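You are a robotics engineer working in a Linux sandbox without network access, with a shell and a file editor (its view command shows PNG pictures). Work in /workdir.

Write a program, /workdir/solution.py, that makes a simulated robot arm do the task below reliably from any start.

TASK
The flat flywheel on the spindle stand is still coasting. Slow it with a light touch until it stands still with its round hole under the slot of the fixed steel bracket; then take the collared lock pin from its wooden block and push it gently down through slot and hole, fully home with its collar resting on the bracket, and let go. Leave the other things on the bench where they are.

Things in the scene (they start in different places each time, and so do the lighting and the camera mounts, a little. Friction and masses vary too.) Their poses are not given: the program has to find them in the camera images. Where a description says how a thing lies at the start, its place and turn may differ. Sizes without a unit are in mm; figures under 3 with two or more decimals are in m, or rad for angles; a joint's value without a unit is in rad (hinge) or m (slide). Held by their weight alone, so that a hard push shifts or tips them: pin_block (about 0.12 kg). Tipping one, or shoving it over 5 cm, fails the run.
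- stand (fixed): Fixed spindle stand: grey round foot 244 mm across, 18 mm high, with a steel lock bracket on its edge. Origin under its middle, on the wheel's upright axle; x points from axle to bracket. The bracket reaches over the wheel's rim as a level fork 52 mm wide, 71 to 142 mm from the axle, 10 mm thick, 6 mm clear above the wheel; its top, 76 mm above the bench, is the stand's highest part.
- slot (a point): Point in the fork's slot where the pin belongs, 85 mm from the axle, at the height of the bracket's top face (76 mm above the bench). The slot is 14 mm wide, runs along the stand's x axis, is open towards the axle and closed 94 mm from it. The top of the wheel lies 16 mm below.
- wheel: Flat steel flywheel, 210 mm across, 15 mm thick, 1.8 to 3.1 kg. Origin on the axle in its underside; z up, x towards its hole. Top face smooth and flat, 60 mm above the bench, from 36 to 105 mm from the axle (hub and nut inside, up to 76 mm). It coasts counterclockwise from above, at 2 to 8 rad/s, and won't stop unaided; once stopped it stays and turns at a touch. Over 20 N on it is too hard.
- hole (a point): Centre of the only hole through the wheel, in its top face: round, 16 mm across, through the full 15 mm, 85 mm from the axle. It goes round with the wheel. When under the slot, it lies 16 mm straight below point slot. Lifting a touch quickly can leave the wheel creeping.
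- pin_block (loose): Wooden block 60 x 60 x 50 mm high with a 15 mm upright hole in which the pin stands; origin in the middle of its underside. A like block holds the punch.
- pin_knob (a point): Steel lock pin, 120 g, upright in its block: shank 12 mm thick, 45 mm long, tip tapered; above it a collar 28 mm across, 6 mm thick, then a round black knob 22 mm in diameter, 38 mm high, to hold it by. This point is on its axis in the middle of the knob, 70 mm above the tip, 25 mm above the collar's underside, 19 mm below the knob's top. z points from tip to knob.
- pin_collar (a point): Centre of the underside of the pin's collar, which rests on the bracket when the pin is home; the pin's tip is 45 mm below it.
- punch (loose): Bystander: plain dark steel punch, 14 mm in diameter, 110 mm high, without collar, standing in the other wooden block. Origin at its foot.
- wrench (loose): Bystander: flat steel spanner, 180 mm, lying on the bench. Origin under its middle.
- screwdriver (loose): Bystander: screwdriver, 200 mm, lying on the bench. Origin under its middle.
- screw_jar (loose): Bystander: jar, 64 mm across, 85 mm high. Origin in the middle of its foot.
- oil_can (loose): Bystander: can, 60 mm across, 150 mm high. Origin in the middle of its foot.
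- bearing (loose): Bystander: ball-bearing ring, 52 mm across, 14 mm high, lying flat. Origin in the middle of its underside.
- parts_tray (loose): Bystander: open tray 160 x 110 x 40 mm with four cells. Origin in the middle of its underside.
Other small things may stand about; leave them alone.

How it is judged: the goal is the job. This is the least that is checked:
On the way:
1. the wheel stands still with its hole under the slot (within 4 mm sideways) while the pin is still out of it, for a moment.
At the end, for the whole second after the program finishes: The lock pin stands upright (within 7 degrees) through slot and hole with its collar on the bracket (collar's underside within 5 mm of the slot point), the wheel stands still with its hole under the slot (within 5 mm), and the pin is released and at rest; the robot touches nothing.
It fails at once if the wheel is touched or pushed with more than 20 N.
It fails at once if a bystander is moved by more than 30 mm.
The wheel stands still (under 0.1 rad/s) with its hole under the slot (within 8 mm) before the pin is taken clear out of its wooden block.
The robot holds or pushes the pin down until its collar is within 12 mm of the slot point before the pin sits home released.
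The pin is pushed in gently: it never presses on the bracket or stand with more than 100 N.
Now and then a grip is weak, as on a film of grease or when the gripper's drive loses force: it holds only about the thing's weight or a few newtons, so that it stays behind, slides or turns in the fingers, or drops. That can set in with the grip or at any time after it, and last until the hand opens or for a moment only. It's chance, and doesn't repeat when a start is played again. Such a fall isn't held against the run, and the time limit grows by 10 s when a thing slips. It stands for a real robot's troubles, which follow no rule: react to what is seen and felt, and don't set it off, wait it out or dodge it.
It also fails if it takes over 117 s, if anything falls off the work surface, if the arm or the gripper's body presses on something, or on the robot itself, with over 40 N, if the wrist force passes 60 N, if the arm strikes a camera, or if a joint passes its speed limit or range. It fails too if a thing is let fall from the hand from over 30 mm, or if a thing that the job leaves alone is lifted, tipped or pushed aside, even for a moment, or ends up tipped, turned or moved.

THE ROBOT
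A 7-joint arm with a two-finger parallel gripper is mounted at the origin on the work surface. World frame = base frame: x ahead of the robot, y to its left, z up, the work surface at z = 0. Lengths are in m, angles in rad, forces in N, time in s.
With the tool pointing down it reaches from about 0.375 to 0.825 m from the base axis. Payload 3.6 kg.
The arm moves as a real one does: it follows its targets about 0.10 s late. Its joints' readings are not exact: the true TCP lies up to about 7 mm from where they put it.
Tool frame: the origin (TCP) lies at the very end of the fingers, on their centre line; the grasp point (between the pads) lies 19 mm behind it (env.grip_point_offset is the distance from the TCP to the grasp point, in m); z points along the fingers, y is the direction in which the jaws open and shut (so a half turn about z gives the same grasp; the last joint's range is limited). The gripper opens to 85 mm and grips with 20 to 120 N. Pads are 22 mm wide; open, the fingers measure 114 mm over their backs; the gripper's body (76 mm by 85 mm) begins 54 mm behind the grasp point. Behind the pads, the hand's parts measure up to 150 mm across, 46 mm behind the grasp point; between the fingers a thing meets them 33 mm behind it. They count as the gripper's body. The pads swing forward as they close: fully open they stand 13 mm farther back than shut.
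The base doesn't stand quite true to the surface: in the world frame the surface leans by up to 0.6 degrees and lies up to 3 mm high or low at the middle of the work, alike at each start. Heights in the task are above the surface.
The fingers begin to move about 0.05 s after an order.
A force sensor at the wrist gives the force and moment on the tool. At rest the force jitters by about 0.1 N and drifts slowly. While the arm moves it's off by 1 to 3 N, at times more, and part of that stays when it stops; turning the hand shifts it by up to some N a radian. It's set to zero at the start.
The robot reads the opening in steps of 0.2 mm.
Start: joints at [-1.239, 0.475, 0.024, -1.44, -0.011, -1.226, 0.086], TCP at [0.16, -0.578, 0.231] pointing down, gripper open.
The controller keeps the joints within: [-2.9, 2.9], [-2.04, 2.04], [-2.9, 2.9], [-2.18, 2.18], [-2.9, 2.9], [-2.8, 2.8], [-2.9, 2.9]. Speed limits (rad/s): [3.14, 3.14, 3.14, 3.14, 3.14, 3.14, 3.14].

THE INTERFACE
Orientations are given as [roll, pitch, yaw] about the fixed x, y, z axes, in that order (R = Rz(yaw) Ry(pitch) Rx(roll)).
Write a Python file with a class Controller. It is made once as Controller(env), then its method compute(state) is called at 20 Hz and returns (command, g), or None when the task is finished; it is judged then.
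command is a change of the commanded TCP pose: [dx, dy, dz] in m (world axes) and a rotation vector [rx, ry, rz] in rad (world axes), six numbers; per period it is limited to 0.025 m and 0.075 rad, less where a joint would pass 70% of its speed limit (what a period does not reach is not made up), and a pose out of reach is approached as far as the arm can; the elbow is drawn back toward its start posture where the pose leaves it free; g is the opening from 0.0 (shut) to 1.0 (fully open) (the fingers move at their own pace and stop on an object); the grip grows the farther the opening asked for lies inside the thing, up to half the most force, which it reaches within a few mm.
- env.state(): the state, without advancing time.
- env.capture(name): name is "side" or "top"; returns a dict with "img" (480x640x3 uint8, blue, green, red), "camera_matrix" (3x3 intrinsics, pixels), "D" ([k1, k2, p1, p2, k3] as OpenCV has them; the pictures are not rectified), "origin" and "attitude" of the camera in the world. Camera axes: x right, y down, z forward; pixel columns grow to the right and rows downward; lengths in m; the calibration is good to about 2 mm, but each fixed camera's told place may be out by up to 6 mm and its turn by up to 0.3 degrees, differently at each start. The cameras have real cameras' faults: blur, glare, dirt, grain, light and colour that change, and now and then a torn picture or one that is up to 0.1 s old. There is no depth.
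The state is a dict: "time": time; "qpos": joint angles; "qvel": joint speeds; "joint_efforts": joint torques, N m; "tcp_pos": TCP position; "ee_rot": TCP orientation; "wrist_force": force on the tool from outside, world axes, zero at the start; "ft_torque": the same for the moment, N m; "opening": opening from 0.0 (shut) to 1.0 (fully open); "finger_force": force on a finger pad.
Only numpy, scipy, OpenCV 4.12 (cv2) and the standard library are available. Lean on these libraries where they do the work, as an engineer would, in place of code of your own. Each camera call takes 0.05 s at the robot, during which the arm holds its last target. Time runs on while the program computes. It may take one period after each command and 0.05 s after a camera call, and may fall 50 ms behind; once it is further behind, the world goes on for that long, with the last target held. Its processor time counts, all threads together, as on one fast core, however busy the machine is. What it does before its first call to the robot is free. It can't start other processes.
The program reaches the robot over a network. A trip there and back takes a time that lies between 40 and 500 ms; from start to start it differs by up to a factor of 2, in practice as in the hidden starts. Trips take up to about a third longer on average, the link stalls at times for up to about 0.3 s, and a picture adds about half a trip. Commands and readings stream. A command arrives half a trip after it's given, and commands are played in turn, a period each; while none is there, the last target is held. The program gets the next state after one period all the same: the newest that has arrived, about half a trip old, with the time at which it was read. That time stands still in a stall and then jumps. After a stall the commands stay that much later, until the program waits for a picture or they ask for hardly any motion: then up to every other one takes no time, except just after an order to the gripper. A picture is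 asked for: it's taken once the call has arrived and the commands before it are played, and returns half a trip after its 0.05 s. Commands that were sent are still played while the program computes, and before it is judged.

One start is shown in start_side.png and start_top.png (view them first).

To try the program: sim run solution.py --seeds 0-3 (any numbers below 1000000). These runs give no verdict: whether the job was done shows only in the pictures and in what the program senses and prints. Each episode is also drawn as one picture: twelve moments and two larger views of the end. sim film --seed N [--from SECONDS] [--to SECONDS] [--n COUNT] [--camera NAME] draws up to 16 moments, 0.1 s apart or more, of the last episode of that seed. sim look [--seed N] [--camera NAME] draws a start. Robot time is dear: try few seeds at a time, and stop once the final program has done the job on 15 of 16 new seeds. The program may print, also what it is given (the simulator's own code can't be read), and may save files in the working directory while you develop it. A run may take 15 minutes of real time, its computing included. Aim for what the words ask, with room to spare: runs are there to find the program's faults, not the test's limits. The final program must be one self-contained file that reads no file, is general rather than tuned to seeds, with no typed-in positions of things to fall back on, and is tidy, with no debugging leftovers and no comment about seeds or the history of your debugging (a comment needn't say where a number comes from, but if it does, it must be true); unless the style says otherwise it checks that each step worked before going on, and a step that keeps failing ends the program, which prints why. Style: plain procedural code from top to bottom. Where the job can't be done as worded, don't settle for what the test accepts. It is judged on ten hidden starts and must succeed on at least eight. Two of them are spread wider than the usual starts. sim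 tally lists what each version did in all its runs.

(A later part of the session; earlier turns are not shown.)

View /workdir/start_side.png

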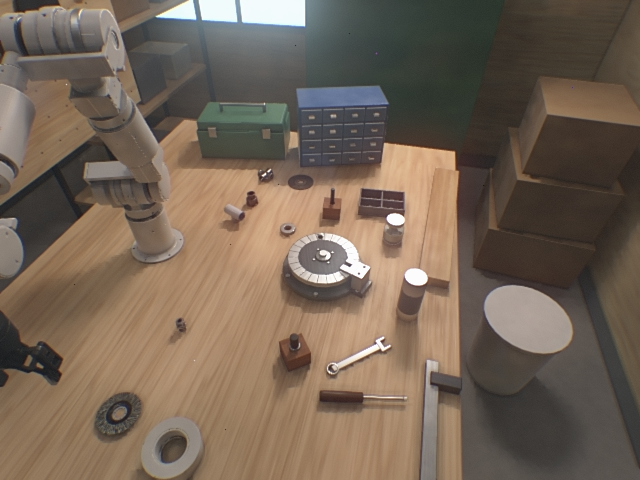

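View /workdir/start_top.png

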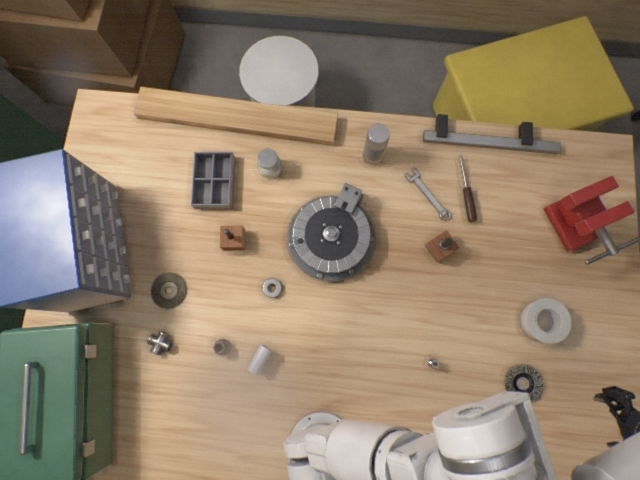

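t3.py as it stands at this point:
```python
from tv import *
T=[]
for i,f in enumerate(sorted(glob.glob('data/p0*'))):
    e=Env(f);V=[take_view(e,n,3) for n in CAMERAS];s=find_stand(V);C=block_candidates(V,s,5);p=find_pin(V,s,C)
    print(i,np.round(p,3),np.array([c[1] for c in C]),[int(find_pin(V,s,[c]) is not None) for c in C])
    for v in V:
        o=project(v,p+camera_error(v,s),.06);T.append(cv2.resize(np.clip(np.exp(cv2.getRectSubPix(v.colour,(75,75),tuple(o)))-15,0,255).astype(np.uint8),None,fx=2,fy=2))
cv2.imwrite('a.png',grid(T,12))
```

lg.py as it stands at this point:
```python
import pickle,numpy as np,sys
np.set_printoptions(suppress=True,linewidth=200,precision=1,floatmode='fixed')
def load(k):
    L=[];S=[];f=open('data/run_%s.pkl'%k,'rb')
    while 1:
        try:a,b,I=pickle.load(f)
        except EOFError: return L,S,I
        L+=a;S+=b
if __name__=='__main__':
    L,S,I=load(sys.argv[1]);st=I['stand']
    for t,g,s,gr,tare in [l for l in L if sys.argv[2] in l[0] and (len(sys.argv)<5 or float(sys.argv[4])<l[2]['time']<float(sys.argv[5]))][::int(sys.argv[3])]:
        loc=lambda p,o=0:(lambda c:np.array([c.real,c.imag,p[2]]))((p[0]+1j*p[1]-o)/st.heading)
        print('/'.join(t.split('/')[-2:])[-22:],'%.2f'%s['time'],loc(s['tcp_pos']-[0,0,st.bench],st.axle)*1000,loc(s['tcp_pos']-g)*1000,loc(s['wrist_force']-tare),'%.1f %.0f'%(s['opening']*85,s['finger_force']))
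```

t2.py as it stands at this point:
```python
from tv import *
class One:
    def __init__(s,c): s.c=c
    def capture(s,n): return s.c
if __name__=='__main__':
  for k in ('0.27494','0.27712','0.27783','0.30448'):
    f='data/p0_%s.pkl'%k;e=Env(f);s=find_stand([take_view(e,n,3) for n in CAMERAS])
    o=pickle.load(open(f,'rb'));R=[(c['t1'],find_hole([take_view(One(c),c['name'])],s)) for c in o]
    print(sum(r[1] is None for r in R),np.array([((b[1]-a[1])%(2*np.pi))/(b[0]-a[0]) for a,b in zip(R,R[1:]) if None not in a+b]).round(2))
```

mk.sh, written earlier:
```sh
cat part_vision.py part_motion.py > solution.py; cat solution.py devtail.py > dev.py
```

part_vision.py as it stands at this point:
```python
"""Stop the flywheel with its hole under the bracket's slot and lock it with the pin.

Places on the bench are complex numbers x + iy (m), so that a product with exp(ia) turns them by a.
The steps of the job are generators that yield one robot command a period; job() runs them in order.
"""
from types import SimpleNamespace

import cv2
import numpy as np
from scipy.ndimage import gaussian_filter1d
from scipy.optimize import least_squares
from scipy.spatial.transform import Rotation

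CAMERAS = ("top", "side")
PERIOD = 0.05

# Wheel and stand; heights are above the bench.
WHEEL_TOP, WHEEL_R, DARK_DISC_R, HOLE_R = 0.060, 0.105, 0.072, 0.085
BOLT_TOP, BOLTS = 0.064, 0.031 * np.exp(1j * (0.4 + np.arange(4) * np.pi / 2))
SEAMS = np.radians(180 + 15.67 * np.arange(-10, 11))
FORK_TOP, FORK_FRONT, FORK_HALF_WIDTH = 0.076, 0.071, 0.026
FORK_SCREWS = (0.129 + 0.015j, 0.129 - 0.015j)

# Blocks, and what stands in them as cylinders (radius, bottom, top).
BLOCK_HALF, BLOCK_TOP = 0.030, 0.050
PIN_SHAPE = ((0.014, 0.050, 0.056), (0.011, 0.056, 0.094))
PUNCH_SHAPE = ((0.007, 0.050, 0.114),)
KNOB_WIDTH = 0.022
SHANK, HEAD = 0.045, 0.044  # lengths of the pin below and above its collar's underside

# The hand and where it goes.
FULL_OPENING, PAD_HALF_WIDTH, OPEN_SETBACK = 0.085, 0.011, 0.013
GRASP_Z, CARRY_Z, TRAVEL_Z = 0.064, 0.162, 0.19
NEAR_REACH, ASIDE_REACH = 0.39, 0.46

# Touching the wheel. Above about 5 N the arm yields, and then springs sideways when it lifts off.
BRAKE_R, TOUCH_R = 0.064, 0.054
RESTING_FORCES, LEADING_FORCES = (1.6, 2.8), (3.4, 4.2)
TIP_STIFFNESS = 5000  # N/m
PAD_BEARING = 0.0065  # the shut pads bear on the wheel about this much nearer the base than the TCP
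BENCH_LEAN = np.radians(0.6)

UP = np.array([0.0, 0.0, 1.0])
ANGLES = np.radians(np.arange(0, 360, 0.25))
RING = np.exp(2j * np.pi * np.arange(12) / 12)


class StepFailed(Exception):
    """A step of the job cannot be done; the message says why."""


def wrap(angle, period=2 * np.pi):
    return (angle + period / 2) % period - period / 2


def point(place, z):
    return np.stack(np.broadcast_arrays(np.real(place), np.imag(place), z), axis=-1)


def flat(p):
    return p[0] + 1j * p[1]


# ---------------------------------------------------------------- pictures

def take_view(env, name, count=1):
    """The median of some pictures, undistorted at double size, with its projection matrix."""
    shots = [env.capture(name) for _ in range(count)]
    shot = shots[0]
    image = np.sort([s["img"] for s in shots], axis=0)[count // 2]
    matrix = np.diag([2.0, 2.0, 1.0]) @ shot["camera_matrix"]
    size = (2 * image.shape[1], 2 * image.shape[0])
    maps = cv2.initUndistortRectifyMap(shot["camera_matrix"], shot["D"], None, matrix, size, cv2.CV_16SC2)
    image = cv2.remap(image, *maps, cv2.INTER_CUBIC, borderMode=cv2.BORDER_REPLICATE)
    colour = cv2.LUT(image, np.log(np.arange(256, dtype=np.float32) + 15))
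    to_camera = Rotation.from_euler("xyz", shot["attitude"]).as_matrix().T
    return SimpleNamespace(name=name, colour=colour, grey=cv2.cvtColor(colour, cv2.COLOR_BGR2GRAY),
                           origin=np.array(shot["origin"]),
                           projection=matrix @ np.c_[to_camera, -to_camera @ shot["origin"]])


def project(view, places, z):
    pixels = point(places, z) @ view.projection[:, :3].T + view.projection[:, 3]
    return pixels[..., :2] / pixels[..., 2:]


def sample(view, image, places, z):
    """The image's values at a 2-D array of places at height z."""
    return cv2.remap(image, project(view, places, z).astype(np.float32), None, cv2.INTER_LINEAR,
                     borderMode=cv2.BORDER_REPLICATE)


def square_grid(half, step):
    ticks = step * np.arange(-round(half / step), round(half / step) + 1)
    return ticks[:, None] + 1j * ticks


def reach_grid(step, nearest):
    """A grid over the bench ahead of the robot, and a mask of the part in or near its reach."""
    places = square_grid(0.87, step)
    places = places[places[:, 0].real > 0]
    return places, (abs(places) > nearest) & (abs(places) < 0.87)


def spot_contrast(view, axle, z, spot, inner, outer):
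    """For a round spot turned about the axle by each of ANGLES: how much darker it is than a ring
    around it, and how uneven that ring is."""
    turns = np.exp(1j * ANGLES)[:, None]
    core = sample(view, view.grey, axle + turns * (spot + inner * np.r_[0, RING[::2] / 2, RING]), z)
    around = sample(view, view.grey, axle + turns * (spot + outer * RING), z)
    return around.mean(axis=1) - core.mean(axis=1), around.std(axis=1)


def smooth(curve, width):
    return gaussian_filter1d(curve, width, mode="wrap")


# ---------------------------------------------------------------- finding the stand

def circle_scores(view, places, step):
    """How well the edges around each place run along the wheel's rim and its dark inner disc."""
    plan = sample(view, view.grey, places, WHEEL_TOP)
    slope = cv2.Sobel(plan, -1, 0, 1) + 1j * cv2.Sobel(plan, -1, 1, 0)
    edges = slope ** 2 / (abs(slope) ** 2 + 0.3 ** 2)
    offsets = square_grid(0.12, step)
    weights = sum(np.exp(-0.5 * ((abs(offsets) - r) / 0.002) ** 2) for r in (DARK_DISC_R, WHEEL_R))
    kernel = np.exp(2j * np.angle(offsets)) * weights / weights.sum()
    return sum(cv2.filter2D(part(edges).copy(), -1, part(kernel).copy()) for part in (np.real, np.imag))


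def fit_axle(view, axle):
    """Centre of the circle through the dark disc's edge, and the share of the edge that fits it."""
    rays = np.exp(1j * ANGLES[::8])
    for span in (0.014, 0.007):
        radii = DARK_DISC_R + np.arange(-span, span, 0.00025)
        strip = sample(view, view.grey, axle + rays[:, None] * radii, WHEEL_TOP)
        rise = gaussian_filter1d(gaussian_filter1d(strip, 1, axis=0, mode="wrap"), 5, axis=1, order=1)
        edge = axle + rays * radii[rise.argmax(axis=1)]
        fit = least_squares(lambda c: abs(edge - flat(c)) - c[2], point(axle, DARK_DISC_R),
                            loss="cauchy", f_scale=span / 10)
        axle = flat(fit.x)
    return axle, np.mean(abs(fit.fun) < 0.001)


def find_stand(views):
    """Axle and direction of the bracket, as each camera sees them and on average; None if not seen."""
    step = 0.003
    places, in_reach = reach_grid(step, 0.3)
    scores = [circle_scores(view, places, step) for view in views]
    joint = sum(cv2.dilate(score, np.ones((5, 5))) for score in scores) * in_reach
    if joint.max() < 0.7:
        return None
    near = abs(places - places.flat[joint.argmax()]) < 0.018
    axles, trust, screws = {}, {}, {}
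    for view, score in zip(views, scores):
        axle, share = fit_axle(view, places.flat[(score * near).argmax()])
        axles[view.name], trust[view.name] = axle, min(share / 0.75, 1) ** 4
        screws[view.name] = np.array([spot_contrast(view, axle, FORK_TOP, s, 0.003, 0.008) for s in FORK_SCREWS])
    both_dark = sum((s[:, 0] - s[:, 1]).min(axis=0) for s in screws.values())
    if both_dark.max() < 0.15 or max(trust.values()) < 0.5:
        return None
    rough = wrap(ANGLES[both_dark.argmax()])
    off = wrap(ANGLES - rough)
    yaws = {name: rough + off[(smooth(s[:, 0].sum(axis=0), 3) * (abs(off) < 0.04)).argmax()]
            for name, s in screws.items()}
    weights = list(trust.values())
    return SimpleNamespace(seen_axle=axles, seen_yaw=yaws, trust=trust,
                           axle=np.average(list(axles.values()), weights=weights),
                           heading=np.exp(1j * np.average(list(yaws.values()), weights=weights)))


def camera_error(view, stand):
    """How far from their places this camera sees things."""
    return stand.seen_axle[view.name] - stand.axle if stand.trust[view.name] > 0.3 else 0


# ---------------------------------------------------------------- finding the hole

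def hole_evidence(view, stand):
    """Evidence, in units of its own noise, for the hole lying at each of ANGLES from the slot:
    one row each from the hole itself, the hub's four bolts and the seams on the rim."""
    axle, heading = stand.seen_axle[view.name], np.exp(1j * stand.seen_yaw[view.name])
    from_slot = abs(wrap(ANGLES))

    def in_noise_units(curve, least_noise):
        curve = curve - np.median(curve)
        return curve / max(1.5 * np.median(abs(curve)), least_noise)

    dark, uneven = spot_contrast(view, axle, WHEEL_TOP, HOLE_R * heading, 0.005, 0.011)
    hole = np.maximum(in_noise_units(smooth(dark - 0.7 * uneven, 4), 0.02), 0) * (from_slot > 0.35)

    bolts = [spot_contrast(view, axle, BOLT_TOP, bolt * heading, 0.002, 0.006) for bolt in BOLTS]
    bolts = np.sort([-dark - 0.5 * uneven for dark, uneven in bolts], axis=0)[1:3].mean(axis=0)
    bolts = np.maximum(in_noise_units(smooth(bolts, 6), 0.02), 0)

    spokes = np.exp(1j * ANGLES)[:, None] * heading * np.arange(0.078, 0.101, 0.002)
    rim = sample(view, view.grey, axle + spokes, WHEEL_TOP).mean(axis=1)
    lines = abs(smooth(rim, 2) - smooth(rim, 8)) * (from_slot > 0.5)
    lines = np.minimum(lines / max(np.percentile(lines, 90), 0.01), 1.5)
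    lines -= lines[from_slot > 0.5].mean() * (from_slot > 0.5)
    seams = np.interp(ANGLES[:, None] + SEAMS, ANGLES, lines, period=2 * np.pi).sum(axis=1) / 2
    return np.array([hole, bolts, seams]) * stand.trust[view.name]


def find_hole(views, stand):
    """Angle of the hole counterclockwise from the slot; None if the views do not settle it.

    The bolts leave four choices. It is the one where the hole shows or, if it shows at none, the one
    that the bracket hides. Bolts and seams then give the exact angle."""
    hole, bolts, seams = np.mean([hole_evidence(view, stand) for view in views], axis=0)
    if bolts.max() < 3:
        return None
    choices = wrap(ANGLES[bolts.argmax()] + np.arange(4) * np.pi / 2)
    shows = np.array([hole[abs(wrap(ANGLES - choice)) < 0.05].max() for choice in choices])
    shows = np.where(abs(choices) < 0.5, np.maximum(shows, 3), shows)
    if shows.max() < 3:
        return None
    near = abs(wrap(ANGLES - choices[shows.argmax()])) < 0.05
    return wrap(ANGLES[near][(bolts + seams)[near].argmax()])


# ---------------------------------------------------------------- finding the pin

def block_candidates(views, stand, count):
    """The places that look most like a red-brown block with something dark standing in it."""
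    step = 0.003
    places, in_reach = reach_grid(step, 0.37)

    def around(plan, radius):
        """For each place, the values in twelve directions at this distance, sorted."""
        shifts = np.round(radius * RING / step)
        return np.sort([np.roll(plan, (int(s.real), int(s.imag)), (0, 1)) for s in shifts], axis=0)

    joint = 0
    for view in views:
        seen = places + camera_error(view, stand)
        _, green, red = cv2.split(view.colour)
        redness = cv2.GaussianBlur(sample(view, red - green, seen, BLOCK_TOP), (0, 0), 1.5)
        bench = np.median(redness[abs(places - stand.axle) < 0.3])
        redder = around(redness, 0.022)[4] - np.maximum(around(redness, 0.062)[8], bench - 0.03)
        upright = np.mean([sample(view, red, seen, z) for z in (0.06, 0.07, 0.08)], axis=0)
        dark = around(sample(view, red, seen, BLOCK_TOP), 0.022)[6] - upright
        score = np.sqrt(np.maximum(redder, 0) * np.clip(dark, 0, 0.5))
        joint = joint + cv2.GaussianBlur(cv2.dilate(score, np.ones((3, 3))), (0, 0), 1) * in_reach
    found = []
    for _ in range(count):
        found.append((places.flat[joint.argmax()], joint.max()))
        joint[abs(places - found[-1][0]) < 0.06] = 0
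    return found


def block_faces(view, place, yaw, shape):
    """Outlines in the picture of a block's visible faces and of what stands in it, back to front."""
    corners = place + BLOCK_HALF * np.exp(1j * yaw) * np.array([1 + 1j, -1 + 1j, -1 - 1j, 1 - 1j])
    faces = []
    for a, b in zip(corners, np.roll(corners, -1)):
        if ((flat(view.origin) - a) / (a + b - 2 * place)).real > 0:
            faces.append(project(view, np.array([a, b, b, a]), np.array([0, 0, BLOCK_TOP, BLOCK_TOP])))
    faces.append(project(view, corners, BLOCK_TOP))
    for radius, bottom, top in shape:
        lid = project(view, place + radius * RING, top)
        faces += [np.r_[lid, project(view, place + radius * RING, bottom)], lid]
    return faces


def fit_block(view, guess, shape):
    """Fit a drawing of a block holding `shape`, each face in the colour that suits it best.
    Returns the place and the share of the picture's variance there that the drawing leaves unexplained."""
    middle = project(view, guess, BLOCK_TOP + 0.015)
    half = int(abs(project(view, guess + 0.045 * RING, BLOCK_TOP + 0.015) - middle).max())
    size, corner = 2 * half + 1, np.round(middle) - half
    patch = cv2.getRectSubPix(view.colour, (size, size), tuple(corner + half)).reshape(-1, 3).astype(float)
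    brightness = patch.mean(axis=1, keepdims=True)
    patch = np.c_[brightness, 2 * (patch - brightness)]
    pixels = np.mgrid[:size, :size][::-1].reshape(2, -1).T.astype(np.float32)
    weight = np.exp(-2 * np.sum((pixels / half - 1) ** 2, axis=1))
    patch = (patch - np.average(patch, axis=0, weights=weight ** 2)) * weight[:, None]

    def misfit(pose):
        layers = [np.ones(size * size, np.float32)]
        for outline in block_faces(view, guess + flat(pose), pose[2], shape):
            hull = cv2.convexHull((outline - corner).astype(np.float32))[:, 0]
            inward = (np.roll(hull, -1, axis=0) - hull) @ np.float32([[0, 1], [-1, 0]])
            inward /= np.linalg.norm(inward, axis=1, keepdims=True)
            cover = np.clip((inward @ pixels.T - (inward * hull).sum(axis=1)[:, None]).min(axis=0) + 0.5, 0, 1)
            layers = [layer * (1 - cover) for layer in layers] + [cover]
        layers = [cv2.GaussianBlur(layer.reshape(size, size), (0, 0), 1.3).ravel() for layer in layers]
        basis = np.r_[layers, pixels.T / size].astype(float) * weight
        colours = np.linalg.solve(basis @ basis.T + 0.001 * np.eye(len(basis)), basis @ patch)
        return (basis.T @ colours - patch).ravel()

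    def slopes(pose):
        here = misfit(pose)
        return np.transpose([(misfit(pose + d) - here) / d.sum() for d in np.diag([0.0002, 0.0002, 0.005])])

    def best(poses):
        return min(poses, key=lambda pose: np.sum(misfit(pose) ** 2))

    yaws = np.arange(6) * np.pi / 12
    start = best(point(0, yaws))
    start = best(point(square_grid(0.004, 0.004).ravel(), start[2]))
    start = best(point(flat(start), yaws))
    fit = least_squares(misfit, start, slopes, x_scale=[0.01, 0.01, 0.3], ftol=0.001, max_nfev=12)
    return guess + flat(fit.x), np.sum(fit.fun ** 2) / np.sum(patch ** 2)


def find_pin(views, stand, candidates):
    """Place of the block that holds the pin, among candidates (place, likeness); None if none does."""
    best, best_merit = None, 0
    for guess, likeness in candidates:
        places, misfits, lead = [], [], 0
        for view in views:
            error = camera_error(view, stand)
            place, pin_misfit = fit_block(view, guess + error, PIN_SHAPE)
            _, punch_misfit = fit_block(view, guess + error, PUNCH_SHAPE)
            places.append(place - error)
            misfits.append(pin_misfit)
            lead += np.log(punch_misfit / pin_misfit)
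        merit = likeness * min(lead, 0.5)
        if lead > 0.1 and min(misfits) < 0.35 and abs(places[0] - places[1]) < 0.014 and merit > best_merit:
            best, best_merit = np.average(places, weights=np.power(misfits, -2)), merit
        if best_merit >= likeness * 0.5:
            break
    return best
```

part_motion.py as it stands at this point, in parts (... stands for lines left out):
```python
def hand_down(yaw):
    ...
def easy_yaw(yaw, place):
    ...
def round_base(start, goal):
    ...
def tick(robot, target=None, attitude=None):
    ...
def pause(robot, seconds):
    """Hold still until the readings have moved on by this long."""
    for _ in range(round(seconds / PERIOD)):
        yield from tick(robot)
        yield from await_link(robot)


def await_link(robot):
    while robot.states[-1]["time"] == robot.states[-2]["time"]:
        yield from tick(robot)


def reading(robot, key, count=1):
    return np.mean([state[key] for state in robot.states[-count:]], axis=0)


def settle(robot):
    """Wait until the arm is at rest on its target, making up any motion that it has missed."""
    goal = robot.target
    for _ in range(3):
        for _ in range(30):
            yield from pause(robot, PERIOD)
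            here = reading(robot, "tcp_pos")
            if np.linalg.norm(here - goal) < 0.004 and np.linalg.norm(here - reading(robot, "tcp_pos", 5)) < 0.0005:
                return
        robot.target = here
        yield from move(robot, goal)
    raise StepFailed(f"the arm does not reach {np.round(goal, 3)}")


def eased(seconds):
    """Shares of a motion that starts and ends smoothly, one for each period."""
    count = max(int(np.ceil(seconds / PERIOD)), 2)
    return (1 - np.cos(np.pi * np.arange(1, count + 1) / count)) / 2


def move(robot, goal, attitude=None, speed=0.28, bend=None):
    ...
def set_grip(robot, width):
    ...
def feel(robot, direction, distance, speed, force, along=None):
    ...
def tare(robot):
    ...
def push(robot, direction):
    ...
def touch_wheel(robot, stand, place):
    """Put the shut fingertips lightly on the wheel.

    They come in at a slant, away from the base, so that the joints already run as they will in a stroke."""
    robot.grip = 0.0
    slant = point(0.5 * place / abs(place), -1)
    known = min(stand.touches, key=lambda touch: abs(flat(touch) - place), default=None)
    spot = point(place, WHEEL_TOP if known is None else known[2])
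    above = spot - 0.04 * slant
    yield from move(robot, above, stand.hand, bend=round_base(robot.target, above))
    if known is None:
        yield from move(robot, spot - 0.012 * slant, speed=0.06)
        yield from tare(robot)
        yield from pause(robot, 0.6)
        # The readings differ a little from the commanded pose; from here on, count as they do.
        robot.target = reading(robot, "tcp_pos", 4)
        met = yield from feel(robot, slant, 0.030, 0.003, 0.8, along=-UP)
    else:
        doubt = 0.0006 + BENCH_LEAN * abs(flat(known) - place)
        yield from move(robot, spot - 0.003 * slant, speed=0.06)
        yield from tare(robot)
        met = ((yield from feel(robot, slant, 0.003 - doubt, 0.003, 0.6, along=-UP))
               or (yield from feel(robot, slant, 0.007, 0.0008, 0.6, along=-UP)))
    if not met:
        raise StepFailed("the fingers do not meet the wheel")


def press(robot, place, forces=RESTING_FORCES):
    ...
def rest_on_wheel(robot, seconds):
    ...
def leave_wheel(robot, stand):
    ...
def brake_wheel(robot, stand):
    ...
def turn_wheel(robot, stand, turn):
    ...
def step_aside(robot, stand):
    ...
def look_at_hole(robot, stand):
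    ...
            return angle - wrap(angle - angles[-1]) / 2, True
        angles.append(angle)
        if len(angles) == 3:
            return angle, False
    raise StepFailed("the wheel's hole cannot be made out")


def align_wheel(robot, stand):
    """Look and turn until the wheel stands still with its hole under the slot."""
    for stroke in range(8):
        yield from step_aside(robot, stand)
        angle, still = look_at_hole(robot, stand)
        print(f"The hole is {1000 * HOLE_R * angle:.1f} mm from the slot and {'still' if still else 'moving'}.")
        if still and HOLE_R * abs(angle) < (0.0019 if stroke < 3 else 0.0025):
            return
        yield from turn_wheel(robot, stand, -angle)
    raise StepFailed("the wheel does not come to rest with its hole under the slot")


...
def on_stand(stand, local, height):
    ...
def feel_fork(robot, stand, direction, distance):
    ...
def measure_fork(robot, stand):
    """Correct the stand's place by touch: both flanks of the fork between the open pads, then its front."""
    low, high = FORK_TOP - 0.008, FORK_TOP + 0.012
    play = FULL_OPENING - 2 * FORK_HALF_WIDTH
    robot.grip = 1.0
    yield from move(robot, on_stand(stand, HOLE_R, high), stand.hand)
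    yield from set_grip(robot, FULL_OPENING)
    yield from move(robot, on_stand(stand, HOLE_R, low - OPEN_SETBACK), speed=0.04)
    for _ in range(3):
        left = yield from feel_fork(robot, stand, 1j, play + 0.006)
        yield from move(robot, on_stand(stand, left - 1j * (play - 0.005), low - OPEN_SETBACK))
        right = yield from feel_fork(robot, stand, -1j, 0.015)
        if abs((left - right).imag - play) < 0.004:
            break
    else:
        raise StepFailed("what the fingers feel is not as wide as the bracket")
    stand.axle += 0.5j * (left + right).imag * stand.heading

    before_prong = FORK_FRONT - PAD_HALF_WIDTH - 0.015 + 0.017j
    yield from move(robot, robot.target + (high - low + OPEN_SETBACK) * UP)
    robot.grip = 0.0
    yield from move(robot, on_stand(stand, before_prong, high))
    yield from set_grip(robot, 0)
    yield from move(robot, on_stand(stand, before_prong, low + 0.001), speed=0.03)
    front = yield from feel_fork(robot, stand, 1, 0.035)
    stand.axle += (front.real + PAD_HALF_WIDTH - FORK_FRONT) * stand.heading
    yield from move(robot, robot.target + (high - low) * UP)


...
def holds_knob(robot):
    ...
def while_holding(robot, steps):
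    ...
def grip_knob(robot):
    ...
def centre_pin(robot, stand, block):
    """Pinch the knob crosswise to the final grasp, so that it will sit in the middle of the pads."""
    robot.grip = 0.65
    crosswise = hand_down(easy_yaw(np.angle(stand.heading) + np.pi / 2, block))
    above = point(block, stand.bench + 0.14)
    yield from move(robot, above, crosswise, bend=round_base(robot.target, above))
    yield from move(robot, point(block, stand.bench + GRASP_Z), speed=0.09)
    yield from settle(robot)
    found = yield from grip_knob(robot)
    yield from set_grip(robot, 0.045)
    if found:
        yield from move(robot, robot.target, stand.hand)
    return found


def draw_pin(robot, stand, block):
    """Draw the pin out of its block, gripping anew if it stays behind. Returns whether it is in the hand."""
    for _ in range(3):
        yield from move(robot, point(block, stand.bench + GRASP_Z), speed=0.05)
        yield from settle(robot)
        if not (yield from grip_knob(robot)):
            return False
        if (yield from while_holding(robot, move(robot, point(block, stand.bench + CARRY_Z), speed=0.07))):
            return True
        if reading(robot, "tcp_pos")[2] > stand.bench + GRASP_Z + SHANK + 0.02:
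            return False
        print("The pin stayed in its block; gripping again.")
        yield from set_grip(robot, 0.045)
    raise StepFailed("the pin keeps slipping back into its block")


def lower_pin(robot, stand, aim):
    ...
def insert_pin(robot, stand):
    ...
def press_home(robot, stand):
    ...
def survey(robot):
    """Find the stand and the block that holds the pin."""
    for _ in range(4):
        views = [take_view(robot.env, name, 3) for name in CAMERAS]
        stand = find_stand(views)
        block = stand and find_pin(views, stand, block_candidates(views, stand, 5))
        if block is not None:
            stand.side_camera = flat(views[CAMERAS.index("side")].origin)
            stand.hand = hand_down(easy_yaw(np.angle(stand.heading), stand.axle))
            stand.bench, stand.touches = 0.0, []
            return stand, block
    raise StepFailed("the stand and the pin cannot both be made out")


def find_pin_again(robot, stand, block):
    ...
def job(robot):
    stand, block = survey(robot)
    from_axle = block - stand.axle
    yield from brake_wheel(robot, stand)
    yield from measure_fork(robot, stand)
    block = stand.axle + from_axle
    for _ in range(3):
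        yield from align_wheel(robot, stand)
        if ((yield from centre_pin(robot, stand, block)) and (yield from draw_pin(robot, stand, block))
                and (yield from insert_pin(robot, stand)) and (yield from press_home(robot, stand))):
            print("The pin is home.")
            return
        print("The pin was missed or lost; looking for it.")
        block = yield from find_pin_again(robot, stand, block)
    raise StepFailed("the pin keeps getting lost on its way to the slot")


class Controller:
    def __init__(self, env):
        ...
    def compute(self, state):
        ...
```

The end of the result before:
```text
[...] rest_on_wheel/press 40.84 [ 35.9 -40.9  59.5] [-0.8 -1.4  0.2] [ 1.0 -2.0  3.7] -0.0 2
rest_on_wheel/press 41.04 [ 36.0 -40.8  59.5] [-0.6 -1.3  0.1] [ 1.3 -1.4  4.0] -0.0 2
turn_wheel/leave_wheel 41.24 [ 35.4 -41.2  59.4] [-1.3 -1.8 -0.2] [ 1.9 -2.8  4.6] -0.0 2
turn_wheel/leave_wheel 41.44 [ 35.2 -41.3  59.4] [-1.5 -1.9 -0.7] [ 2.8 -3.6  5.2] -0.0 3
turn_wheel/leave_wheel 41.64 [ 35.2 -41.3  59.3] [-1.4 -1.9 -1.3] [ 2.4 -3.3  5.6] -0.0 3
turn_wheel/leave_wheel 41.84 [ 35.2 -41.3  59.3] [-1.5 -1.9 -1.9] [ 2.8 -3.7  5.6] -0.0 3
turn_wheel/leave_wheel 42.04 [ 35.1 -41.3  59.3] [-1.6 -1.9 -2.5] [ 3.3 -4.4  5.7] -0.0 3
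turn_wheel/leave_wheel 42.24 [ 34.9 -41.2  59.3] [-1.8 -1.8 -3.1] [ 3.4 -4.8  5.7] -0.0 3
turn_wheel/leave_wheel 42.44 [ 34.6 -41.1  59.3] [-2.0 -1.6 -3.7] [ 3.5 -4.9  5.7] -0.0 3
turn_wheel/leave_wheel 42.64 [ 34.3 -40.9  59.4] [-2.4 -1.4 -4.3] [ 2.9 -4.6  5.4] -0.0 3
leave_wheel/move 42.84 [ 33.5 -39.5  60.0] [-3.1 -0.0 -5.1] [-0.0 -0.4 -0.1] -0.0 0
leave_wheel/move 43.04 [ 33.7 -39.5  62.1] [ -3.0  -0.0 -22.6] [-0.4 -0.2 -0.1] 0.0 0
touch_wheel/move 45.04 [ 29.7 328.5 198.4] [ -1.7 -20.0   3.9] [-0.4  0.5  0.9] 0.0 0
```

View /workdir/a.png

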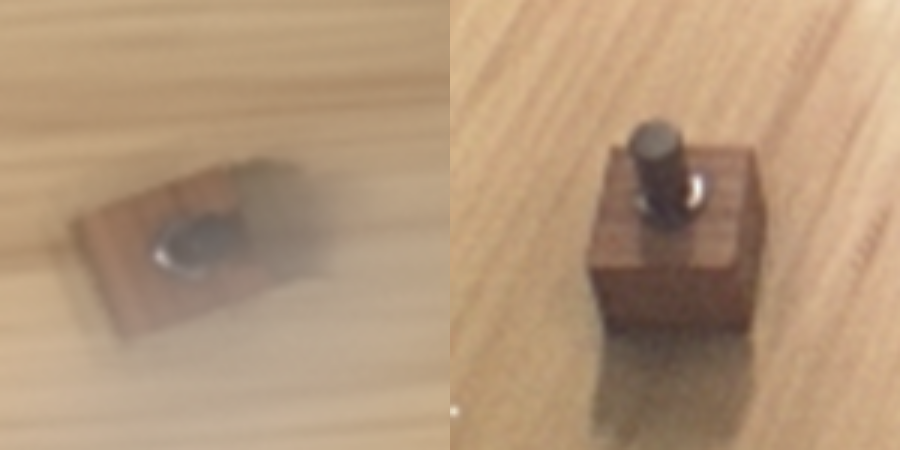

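```bash
cd /workdir; python3 - <<'E'
s=open('part_vision.py').read()
def sub(a,b):
    global s
    assert s.count(a)==1,a; s=s.replace(a,b)
sub("for z in (0.06, 0.07, 0.08)]","for z in (0.062, 0.074, 0.086, 0.098)]")
sub('''    start = best(point(square_grid(0.004, 0.004).ravel(), start[2]))
''','''    shifts = square_grid(0.012, 0.004)
    start = best(point(shifts[abs(shifts) < 0.013], start[2]))
''')
sub("def reach_grid(step, nearest):","def reach_grid(step, nearest, farthest):")
sub('and a mask of the part in or near its reach."""\n    places = square_grid(0.87, step)','and a mask of the part between two distances from it."""\n    places = square_grid(farthest + 0.07, step)')
sub("(abs(places) < 0.87)","(abs(places) < farthest)")
sub("(step, 0.3)","(step, 0.3, 0.825)");sub("(step, 0.37)","(step, 0.37, 0.825)")
open('part_vision.py','w').write(s)
E
python3 t3.py; python3 tv.py | awk 'NR%4!=1' | cut -c1-100 | tail -42; python3 t3.py >/dev/null; python3 - <<'E'
from lg import *
import glob
for f in sorted(glob.glob('data/run_*')):
    L,S,I=load(f[9:-4]);i=[i for i in range(1,len(L)) if L[i][0].endswith('touch_wheel/feel')][0]
    e=lambda tag:np.median([l[2]['tcp_pos']-l[1] for l in L if l[0].endswith(tag)] or [[0,0,0]],0)*1000
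    print(f,(L[i][1]-L[i-1][1])*1000,e('brake_wheel/touch_wheel/feel'),e('turn_wheel/touch_wheel/feel'),e('lower_pin'))
E
```

View /workdir/a.png

```text
0 (0.503-0.239j) [0.397 0.348 0.191 0.176 0.159] [1, 0, 0, 0, 1]
1 (0.378-0.214j) [0.606 0.371 0.224 0.211 0.146] [0, 1, 0, 0, 0]
2 (0.426-0.259j) [0.517 0.439 0.138 0.127 0.121] [0, 1, 0, 0, 0]
3 (0.369-0.25j) [0.459 0.408 0.129 0.123 0.111] [0, 1, 0, 0, 0]
4 (0.399+0.289j) [0.377 0.308 0.131 0.128 0.116] [1, 0, 0, 0, 0]
5 (0.506-0.327j) [0.474 0.464 0.151 0.122 0.12 ] [0, 1, 0, 0, 0]
6 (0.361-0.314j) [0.527 0.508 0.268 0.173 0.115] [1, 0, 0, 1, 0]
7 (0.394-0.219j) [0.637 0.522 0.18  0.164 0.159] [0, 1, 0, 1, 0]
8 (0.377+0.266j) [0.458 0.408 0.318 0.165 0.134] [0, 1, 0, 0, 0]
9 (0.468+0.395j) [0.508 0.413 0.164 0.146 0.143] [0, 1, 0, 0, 0]
10 (0.369+0.346j) [0.462 0.439 0.258 0.251 0.248] [0, 1, 0, 1, 0]
11 (0.386-0.289j) [0.386 0.161 0.14  0.126 0.125] [0, 1, 0, 0, 0]
12 (0.515-0.249j) [0.537 0.433 0.307 0.198 0.14 ] [0, 1, 0, 0, 0]
13 (0.636-0.213j) [0.575 0.489 0.25  0.145 0.144] [0, 1, 0, 0, 0]
14 (0.594+0.328j) [0.495 0.427 0.189 0.143 0.122] [0, 1, 1, 0, 0]
15 (0.39-0.281j) [0.52  0.457 0.189 0.164 0.147] [0, 1, 0, 0, 0]
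16 (0.49+0.261j) [0.49  0.473 0.136 0.123 0.098] [1, 0, 0, 1, 0]
17 (0.538-0.288j) [0.564 0.521 0.282 0.204 0.18 ] [0, 1, 0, 0, 0]
18 (0.347+0.298j) [0.39  0.384 0.178 0.154 0.151] [0, 1, 1, 1, 1]
19 (0.556+0.317j) [0.537 0.493 0.181 0.171 0.127] [0, 1, 1, 0, 0]
20 (0.491+0.259j) [0.421 0.4   0.137 0.13  0.129] [0, 1, 0, 0, 0]
21 (0.507-0.344j) [0.489 0.417 0.185 0.157 0.147] [0, 1, 1, 0, 0]
22 (0.382+0.188j) [0.458 0.453 0.12  0.1   0.096] [1, 0, 0, 0, 0]
23 (0.456-0.271j) [0.6   0.353 0.211 0.198 0.193] [0, 1, 1, 1, 1]
     (0.48-0.27j) [0.287 0.212 0.381 0.18 ] [-0.301 -0.753] (-3+7.3j)
     (0.372+0.336j) [0.252 0.389 0.192 0.312] [0.433 0.487] (5.4-3.2j)
     (0.261+0.498j) [0.267 0.335 0.203 0.254] [0.227 0.226] (-12.1-26.9j)
     (0.393-0.3j) [0.203 0.259 0.353 0.376] [0.241 0.062] (1.3+3j)
     (0.426+0.303j) [0.24  0.213 0.414 0.171] [-0.116 -0.887] (-0.7+0.9j)
     (0.27+0.495j) [0.344 0.354 0.168 0.177] [0.028 0.054] (-9.4-17.6j)
     (0.516-0.246j) [0.183 0.393 0.22  0.394] [0.765 0.583] (-2.7+0.1j)
     (0.492+0.273j) [0.233 0.133 0.327 0.149] [-0.563 -0.784] (-0.4-0.2j)
     (0.186-0.717j) [0.478 0.578 0.805 0.81 ] [0.189 0.006] (-6.3+4j)
     (0.633-0.216j) [0.183 0.31  0.161 0.36 ] [0.526 0.803] (-3.4-0.7j)
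     (0.396+0.267j) [0.141 0.16  0.327 0.144] [ 0.121 -0.819] (-1.7+0.3j)
     (0.189-0.717j) [0.545 0.627 0.499 0.538] [0.141 0.075] (2.3-5.8j)
     (0.417-0.267j) [0.133 0.124 0.343 0.156] [-0.072 -0.791] (-1+4.8j)
     (0.591+0.324j) [0.094 0.246 0.212 0.282] [0.959 0.288] (-0.4-3.8j)
     (0.528+0.516j) [0.18  0.188 0.244 0.271] [0.042 0.108] (2.6+3.1j)
     (0.393-0.282j) [0.163 0.372 0.147 0.276] [0.828 0.629] (-1.5-0.6j)
     (0.468+0.318j) [0.303 0.237 0.312 0.099] [-0.248 -1.147] (0.8-0.2j)
     (0.624-0.396j) [0.333 0.367 0.518 0.505] [ 0.097 -0.026] (9.4+3.3j)
     (0.471-0.318j) [0.215 0.164 0.436 0.24 ] [-0.27  -0.598] (-2.8+6.4j)
     (0.489+0.255j) [0.105 0.269 0.194 0.283] [0.938 0.379] (1.9-1.8j)
     (0.651-0.39j) [0.41  0.458 0.4   0.435] [0.111 0.083] (3.4+9.1j)
     (0.534-0.288j) [0.236 0.426 0.178 0.354] [0.594 0.684] (0.8-1.2j)
     (0.435+0.309j) [0.134 0.134 0.441 0.26 ] [-0.001 -0.528] (-3-0.1j)
     (0.024-0.465j) [0.539 0.604 0.483 0.556] [0.113 0.14 ] (15.8-15.2j)
     (0.456-0.291j) [0.172 0.134 0.316 0.148] [-0.255 -0.755] (-4.9+4.6j)
     (0.345+0.288j) [0.171 0.445 0.154 0.269] [0.958 0.558] (0.5-2.7j)
     (0.243+0.495j) [0.553 0.595 0.143 0.181] [0.074 0.236] (-0.7-5.6j)
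     (0.429-0.333j) [0.203 0.147 0.392 0.224] [-0.321 -0.559] (-3.9+0.9j)
     (0.552+0.312j) [0.175 0.371 0.178 0.238] [0.753 0.291] (-0.9+4.7j)
     (0.564+0.252j) [0.26  0.262 0.476 0.571] [0.008 0.181] (9.3-4.2j)
     (0.453-0.321j) [0.217 0.137 0.403 0.202] [-0.454 -0.69 ] (-2.7+1.5j)
     (0.489+0.252j) [0.261 0.298 0.185 0.292] [0.134 0.454] (-1.5+2.4j)
     (0.735+0.333j) [0.359 0.406 0.477 0.754] [0.123 0.458] (-0.8-24.1j)
     (0.507-0.345j) [0.205 0.297 0.229 0.386] [0.372 0.521] (-0.2-1.4j)
     (0.438+0.294j) [0.161 0.117 0.421 0.17 ] [-0.32  -0.906] (-2.4+1.2j)
     (0.459+0.237j) [0.221 0.235 0.316 0.438] [0.062 0.325] (3.1-12j)
     (0.495-0.3j) [0.257 0.151 0.352 0.204] [-0.529 -0.547] (-2.1+3.8j)
     (0.381+0.183j) [0.154 0.388 0.139 0.27 ] [0.924 0.668] (-0.9-0.8j)
     (0.636-0.336j) [0.437 0.49  0.499 0.525] [0.114 0.049] (4.8+13.5j)
     (0.456-0.273j) [0.132 0.316 0.154 0.247] [0.873 0.472] 3.8j
     (0.417+0.276j) [0.181 0.161 0.42  0.157] [-0.118 -0.986] (0.1-3.1j)
     (0.252+0.741j) [0.324 0.37  0.145 0.328] [0.134 0.817] (-2.3-8.4j)
data/run_0.26342.pkl [-0.1 -0.0 -0.1] [-0.6 -0.2  1.1] [-0.4 -0.0  0.6] [-0.1 -0.1  2.5]
data/run_0.26576.pkl [0.5 0.5 2.3] [-0.4 -0.1  0.9] [-0.1 -0.0  0.3] [ 0.1 -0.0  1.8]
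data/run_0.27276.pkl [0.8 0.6 2.3] [-0.7 -0.1  0.9] [-0.5 -0.1  0.3] [-0.3 -0.1  1.8]
data/run_0.27355.pkl [0.7 0.5 2.3] [-0.6  0.0  1.0] [-0.2  0.0  0.7] [-0.1 -0.0  1.9]
data/run_0.27494.pkl [0.7 0.5 2.3] [-0.7  0.1  1.1] [-0.3  0.1  1.2] [-0.1 -0.0  2.3]
data/run_0.27712.pkl [-0.0 -0.0 -0.1] [-0.5 -0.1  1.0] [-0.3  0.1  1.0] [0.0 0.0 0.0]
data/run_0.27758.pkl [0.7 0.6 2.3] [-0.6 -0.1  1.0] [-0.2 -0.0  0.5] [-0.1 -0.1  2.8]
data/run_0.27783.pkl [-1.3 -3.1  2.4] [0.1 0.0 1.2] [0.1 0.0 1.1] [0.0 0.0 0.0]
data/run_0.28113.pkl [0.7 0.6 2.3] [-0.7 -0.2  1.2] [-0.3  0.0  0.6] [-0.1 -0.1  2.5]
data/run_0.28562.pkl [0.7 0.6 2.3] [-0.6 -0.2  0.9] [-0.3 -0.1  0.3] [-0.2 -0.1  3.0]
data/run_0.29061.pkl [0.7 0.5 2.3] [-0.7 -0.1  1.1] [-0.4 -0.1  0.3] [-0.2 -0.1  2.5]
data/run_0.29193.pkl [0.8 0.6 2.3] [-0.7 -0.0  0.9] [-0.4 -0.0  0.6] [-0.3 -0.0  2.0]
data/run_0.29266.pkl [0.8 0.5 2.3] [-0.7  0.0  1.0] [-0.3  0.0  0.4] [0.0 0.0 0.0]
data/run_0.30132.pkl [0.8 0.6 2.3] [-0.7 -0.2  0.9] [-0.4 -0.1  0.2] [-0.3 -0.1  1.8]
data/run_0.30448.pkl [0.7 0.5 2.3] [-0.7  0.0  1.1] [-0.2  0.0  0.5] [0.0 0.0 0.0]
data/run_0.30638.pkl [0.9 2.7 2.3] [-0.8 -2.2  0.9] [-0.4 -2.2  0.3] [-0.4 -2.3  1.8]
data/run_0.30692.pkl [0.9 0.5 2.3] [-0.8  0.0  0.9] [-0.4  0.0  0.3] [-0.3 -0.0  1.6]
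```

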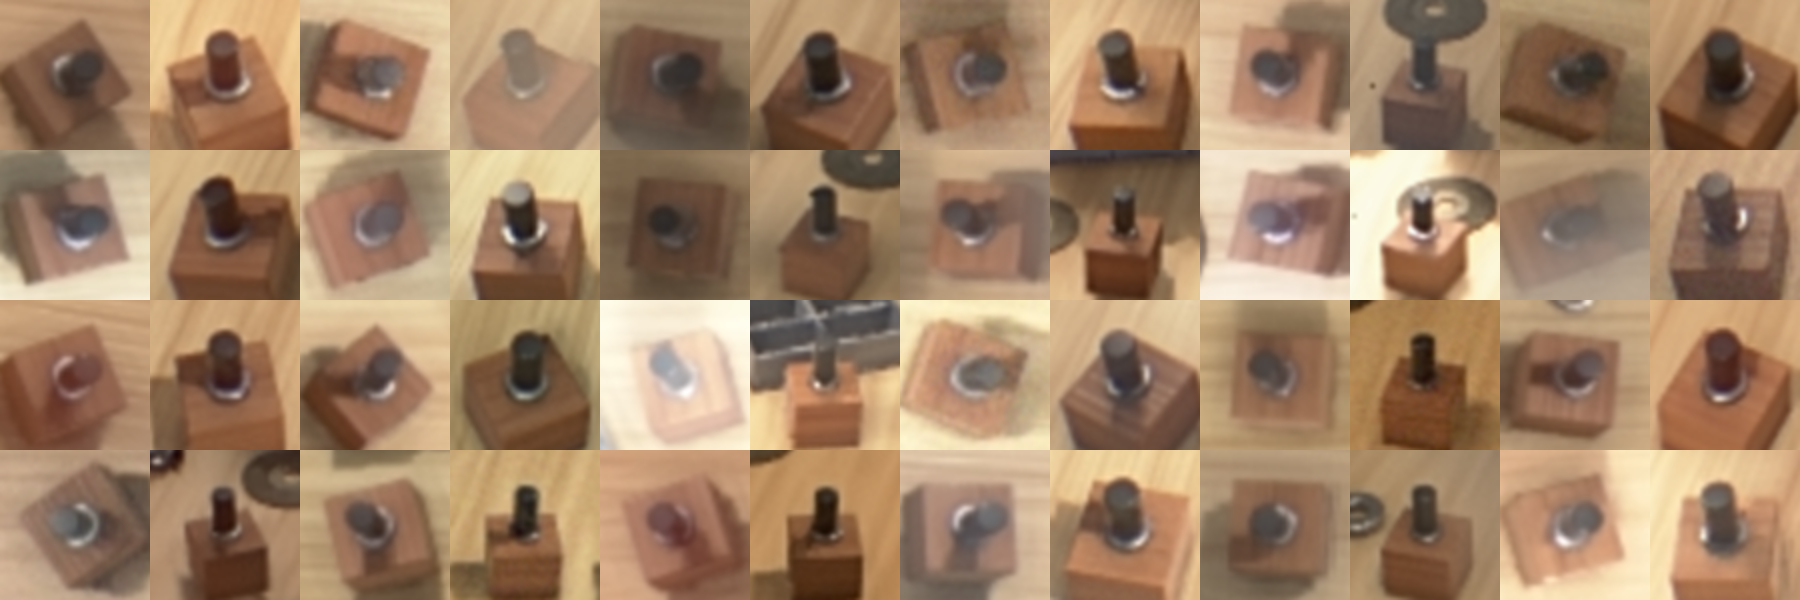

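```bash
cd /workdir; python3 - <<'E'
def sub(a,b):
    global s
    assert s.count(a)==1,a; s=s.replace(a,b)
def rep(a,b,new):
    global s
    i=s.index(a);j=s.index(b,i) if b else len(s);s=s[:i]+new+s[j:]
s=open('part_vision.py').read()
rep("def find_pin(",None,'''def fit_in_views(views, stand, guess, shape):
    """The block's place and misfit in each view, with the cameras' errors taken out."""
    errors = np.array([camera_error(view, stand) for view in views])
    places, misfits = zip(*[fit_block(view, guess + error, shape) for view, error in zip(views, errors)])
    return np.array(places) - errors, np.array(misfits)


def find_pin(views, stand, candidates):
    """Place of the block that holds the pin, among candidates (place, likeness); None if none does."""
    clear_lead = 0.5
    best, best_merit = None, 0
    for guess, likeness in candidates:
        if best_merit >= likeness * clear_lead:
            break
        for tries_left in (2, 1, 0):
            places, misfits = fit_in_views(views, stand, guess, PIN_SHAPE)
            place = np.average(places, weights=misfits ** -2)
            if abs(place - guess) < 0.008 or abs(places[0] - places[1]) > 0.008 or not tries_left:
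                break
            guess = place
        lead = np.log(fit_in_views(views, stand, guess, PUNCH_SHAPE)[1] / misfits).sum()
        merit = likeness * min(lead, clear_lead)
        if lead > 0.15 and misfits.min() < 0.35 and abs(places[0] - places[1]) < 0.014 and merit > best_merit:
            best, best_merit = place, merit
    return best
''')
sub("(1.6, 2.8), (3.4, 4.2)","(1.6, 2.8), (3.0, 6.5)")
sub("GRASP_Z, CARRY_Z","FIRM_GRIP = 25  # N on a pad\nGRASP_Z, CARRY_Z")
open('part_vision.py','w').write(s)
s=open('part_motion.py').read()
rep('''        yield from tare(robot)
        yield from pause(robot, 0.6)''',"        met = yield from feel(robot, slant, 0.030",'''        yield from adopt_readings(robot)
        yield from tare(robot)
''')
sub("def eased(",'''def adopt_readings(robot):
    """The readings differ a little from the commanded place; once they are steady, count as they do."""
    yield from settle(robot)
    for _ in range(60):
        yield from pause(robot, PERIOD)
        if np.ptp([state["tcp_pos"] for state in robot.states[-12:]], axis=0).max() < 0.0003:
            break
    robot.target = reading(robot, "tcp_pos", 4)


def eased(''')
rep("    for _ in range(3):\n        yield from move(robot, point(block, stand.bench + GRASP_Z)","        yield from set_grip(robot, 0.045)\n    raise",'''    for _ in range(4):
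        yield from move(robot, point(block, stand.bench + GRASP_Z), speed=0.05)
        yield from settle(robot)
        if not (yield from grip_knob(robot)):
            return False
        if reading(robot, "finger_force") > FIRM_GRIP:
            if (yield from while_holding(robot, move(robot, point(block, stand.bench + CARRY_Z), speed=0.07))):
                return True
            if reading(robot, "tcp_pos")[2] > stand.bench + GRASP_Z + SHANK + 0.02:
                return False
        print("The grip is weak and the pin is still in its block; gripping again.")
''')
sub("def await_link(robot):\n",'def await_link(robot):\n    """Hold still while the link stalls."""\n')
sub("def reading(robot, key, count=1):\n",'def reading(robot, key, count=1):\n    """The mean of the latest readings."""\n')
open('part_motion.py','w').write(s)
E
sh mk.sh; python3 t3.py; cat > t5.py <<'E'
from lg import *
from t2 import *
from itertools import groupby
R=[]
for f in sorted(glob.glob('data/run_*')):
    L,S,I=load(f[9:-4]);st=I['stand'];S=[c for c in S if c['tag']=='align_wheel']
    for a,b in zip(S[::2],S[1::2]):
        V=[take_view(One(c),c['name']) for c in(a,b)];hole,bolts,seams=np.mean([hole_evidence(v,st) for v in V],0)
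        ch=wrap(ANGLES[bolts.argmax()]+np.arange(4)*np.pi/2);an=find_hole(V,st)
        sh=np.array([hole[abs(wrap(ANGLES-c))<.05].max() for c in ch]);t=abs(wrap(ch-an))<.1
        e=[find_hole([v],st) for v in V]
        R.append([bolts.max(),sh[t][0] if abs(an)>.5 else 99,sh[~t].max(),85*wrap(e[0]-e[1]) if None not in e else np.nan])
R=np.array(R);print(len(R));print(np.sort(R[:,0])[:8],np.sort(R[:,1])[:8],np.sort(R[:,2])[-8:],np.sort(R[:,3]),sep='\n')
E
python3 t5.py
cat > exp.py <<'E'
_cp=centre_pin
def centre_pin(r,s,b):
    ok=yield from _cp(r,s,b)
    INFO['c']=INFO.get('c',0)+1
    return ok and INFO['c']>1
E
cat dev.py exp.py > dev2.py; sim run dev2.py --seeds 23 | grep -v '\] move';  sim run dev.py --seeds 22 | grep -v '\] move'; sim run dev.py --seeds 1 | grep -v '\] move'
```

```text
0 (0.503-0.239j) [0.397 0.348 0.191 0.176 0.159] [1, 0, 0, 0, 1]
1 (0.378-0.214j) [0.606 0.371 0.224 0.211 0.146] [0, 1, 0, 0, 0]
2 (0.426-0.259j) [0.517 0.439 0.138 0.127 0.121] [0, 1, 0, 0, 0]
3 (0.369-0.25j) [0.459 0.408 0.129 0.123 0.111] [0, 1, 0, 0, 0]
4 (0.399+0.288j) [0.377 0.308 0.131 0.128 0.116] [1, 0, 0, 0, 0]
5 (0.506-0.327j) [0.474 0.464 0.151 0.122 0.12 ] [0, 1, 0, 0, 0]
6 (0.361-0.314j) [0.527 0.508 0.268 0.173 0.115] [1, 0, 0, 1, 0]
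7 (0.394-0.219j) [0.637 0.522 0.18  0.164 0.159] [0, 1, 0, 0, 0]
8 (0.377+0.266j) [0.458 0.408 0.318 0.165 0.134] [0, 1, 0, 0, 1]
9 (0.468+0.395j) [0.508 0.413 0.164 0.146 0.143] [0, 1, 0, 0, 0]
10 (0.369+0.345j) [0.462 0.439 0.258 0.251 0.248] [0, 1, 0, 1, 0]
11 (0.384-0.285j) [0.386 0.161 0.14  0.126 0.125] [0, 1, 0, 0, 0]
12 (0.515-0.249j) [0.537 0.433 0.307 0.198 0.14 ] [0, 1, 1, 0, 0]
13 (0.636-0.213j) [0.575 0.489 0.25  0.145 0.144] [0, 1, 0, 0, 0]
14 (0.594+0.328j) [0.495 0.427 0.189 0.143 0.122] [0, 1, 0, 0, 0]
15 (0.39-0.281j) [0.52  0.457 0.189 0.164 0.147] [0, 1, 0, 0, 0]
16 (0.49+0.261j) [0.49  0.473 0.136 0.123 0.098] [1, 0, 0, 1, 0]
17 (0.538-0.288j) [0.564 0.521 0.282 0.204 0.18 ] [0, 1, 0, 0, 0]
18 (0.347+0.297j) [0.39  0.384 0.178 0.154 0.151] [0, 1, 1, 1, 1]
19 (0.556+0.317j) [0.537 0.493 0.181 0.171 0.127] [0, 1, 1, 0, 0]
20 (0.491+0.259j) [0.421 0.4   0.137 0.13  0.129] [0, 1, 0, 0, 0]
21 (0.507-0.344j) [0.489 0.417 0.185 0.157 0.147] [0, 1, 1, 0, 0]
22 (0.382+0.188j) [0.458 0.453 0.12  0.1   0.096] [1, 0, 0, 0, 0]
23 (0.456-0.271j) [0.6   0.353 0.211 0.198 0.193] [0, 1, 1, 1, 0]
96
[4.821 5.571 5.706 5.718 5.826 6.533 6.562 6.575]
[14.007 14.138 14.140 14.334 14.598 14.661 16.291 16.805]
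[1.206 1.224 1.246 1.281 1.304 1.309 1.320 1.323]
[-1.113 -1.113 -0.742 -0.742 -0.742 -0.742 -0.742 -0.742 -0.742 -0.371 -0.371  0.000  0.000  0.000  0.000  0.000  0.000  0.000  0.000  0.371  0.371  0.371  0.371  0.371  0.371  0.371  0.371  0.371
  0.371  0.371  0.371  0.371  0.371  0.371  0.371  0.371  0.371  0.742  0.742  0.742  0.742  0.742  0.742  0.742  0.742  0.742  1.113  1.113  1.113  1.113  1.113  1.113  1.113  1.113  1.113  1.113
  1.113  1.113  1.113  1.113  1.113  1.113  1.113  1.113  1.113  1.484  1.484  1.484  1.484  1.484  1.484  1.484  1.484  1.484  1.484  1.854  1.854  1.854  1.854  1.854  1.854  1.854  1.854  1.854
  2.225  2.225  2.225    nan    nan    nan    nan    nan    nan    nan    nan    nan]
seed 23: ran (94.9 s, 1.72 s of it while the program computed)
  peaks (forces smoothed over 0.04 s; joint_speed as a share of its limit): {'wrist_N': 14.26, 'joint_speed': 0.39}
  printed:
    key 0.28354
      [17.0] brake_wheel   -2.4
         brake_wheel 17.0s Fmax 6.2 side 2.6 Fmin 1.0 grip 0
      [28.9] measure_fork  (1.9-1j) 
    The hole is -19.7 mm from the slot and still.
         turn_wheel 12.9s Fmax 4.7 side 2.2 Fmin 0.9 grip 0
    The hole is 0.2 mm from the slot and still.
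      [45.0] align_wheel   
      [54.3] centre_pin True  
    The pin was missed or lost; looking for it.
      [63.0] find_pin_again (0.5186159228657569-0.25065847619153436j)  
    The hole is 0.2 mm from the slot and still.
      [64.3] align_wheel   
      [73.5] centre_pin True  
      [76.4] draw_pin True  
         lower_pin 9.6s Fmax 3.6 side 0.5 Fmin 9.0 grip 59
      [89.1] insert_pin True  
    The knob's top is -0.4 mm above its home height.
      [93.4] press_home True  
    The pin is home.
seed 23 drawn, picture: /workdir/pics/film_47_23.png
1 run
seed 22: ran (71.45 s, 1.18 s of it while the program computed)
  peaks (forces smoothed over 0.04 s; joint_speed as a share of its limit): {'wrist_N': 13.84, 'joint_speed': 0.47}
  printed:
    key 0.27222
      [16.3] brake_wheel   -1.4
         brake_wheel 16.3s Fmax 5.6 side 2.8 Fmin 1.2 grip 0
      [27.4] measure_fork  (2-5.4j) 
    The hole is 22.6 mm from the slot and still.
         turn_wheel 12.2s Fmax 5.8 side 2.3 Fmin 0.8 grip 0
    The hole is 0.2 mm from the slot and still.
      [42.2] align_wheel   
      [50.9] centre_pin True  
      [53.7] draw_pin True  
         lower_pin 9.6s Fmax 2.9 side 0.5 Fmin 9.0 grip 59
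      [65.7] insert_pin True  
    The knob's top is -0.6 mm above its home height.
      [70.0] press_home True  
    The pin is home.
seed 22 drawn, picture: /workdir/pics/film_48_22.png
1 run
seed 1: ran (75.54 s, 1.05 s of it while the program computed)
  peaks (forces smoothed over 0.04 s; joint_speed as a share of its limit): {'wrist_N': 14.0, 'joint_speed': 0.38}
  printed:
    key 0.27712
      [17.6] brake_wheel   -1.9
         brake_wheel 17.6s Fmax 7.0 side 3.1 Fmin 1.5 grip 0
      [29.2] measure_fork  (0.2-5.4j) 
    The hole is 2.6 mm from the slot and still.
         turn_wheel 12.4s Fmax 4.4 side 2.9 Fmin 0.8 grip 0
    The hole is 0.0 mm from the slot and still.
      [44.3] align_wheel   
      [53.7] centre_pin True  
      [56.6] draw_pin True  
         lower_pin 10.0s Fmax 4.1 side 1.0 Fmin 9.0 grip 59
      [69.5] insert_pin True  
    The knob's top is -0.3 mm above its home height.
      [74.0] press_home True  
    The pin is home.
seed 1 drawn, picture: /workdir/pics/film_49_1.png
1 run
```

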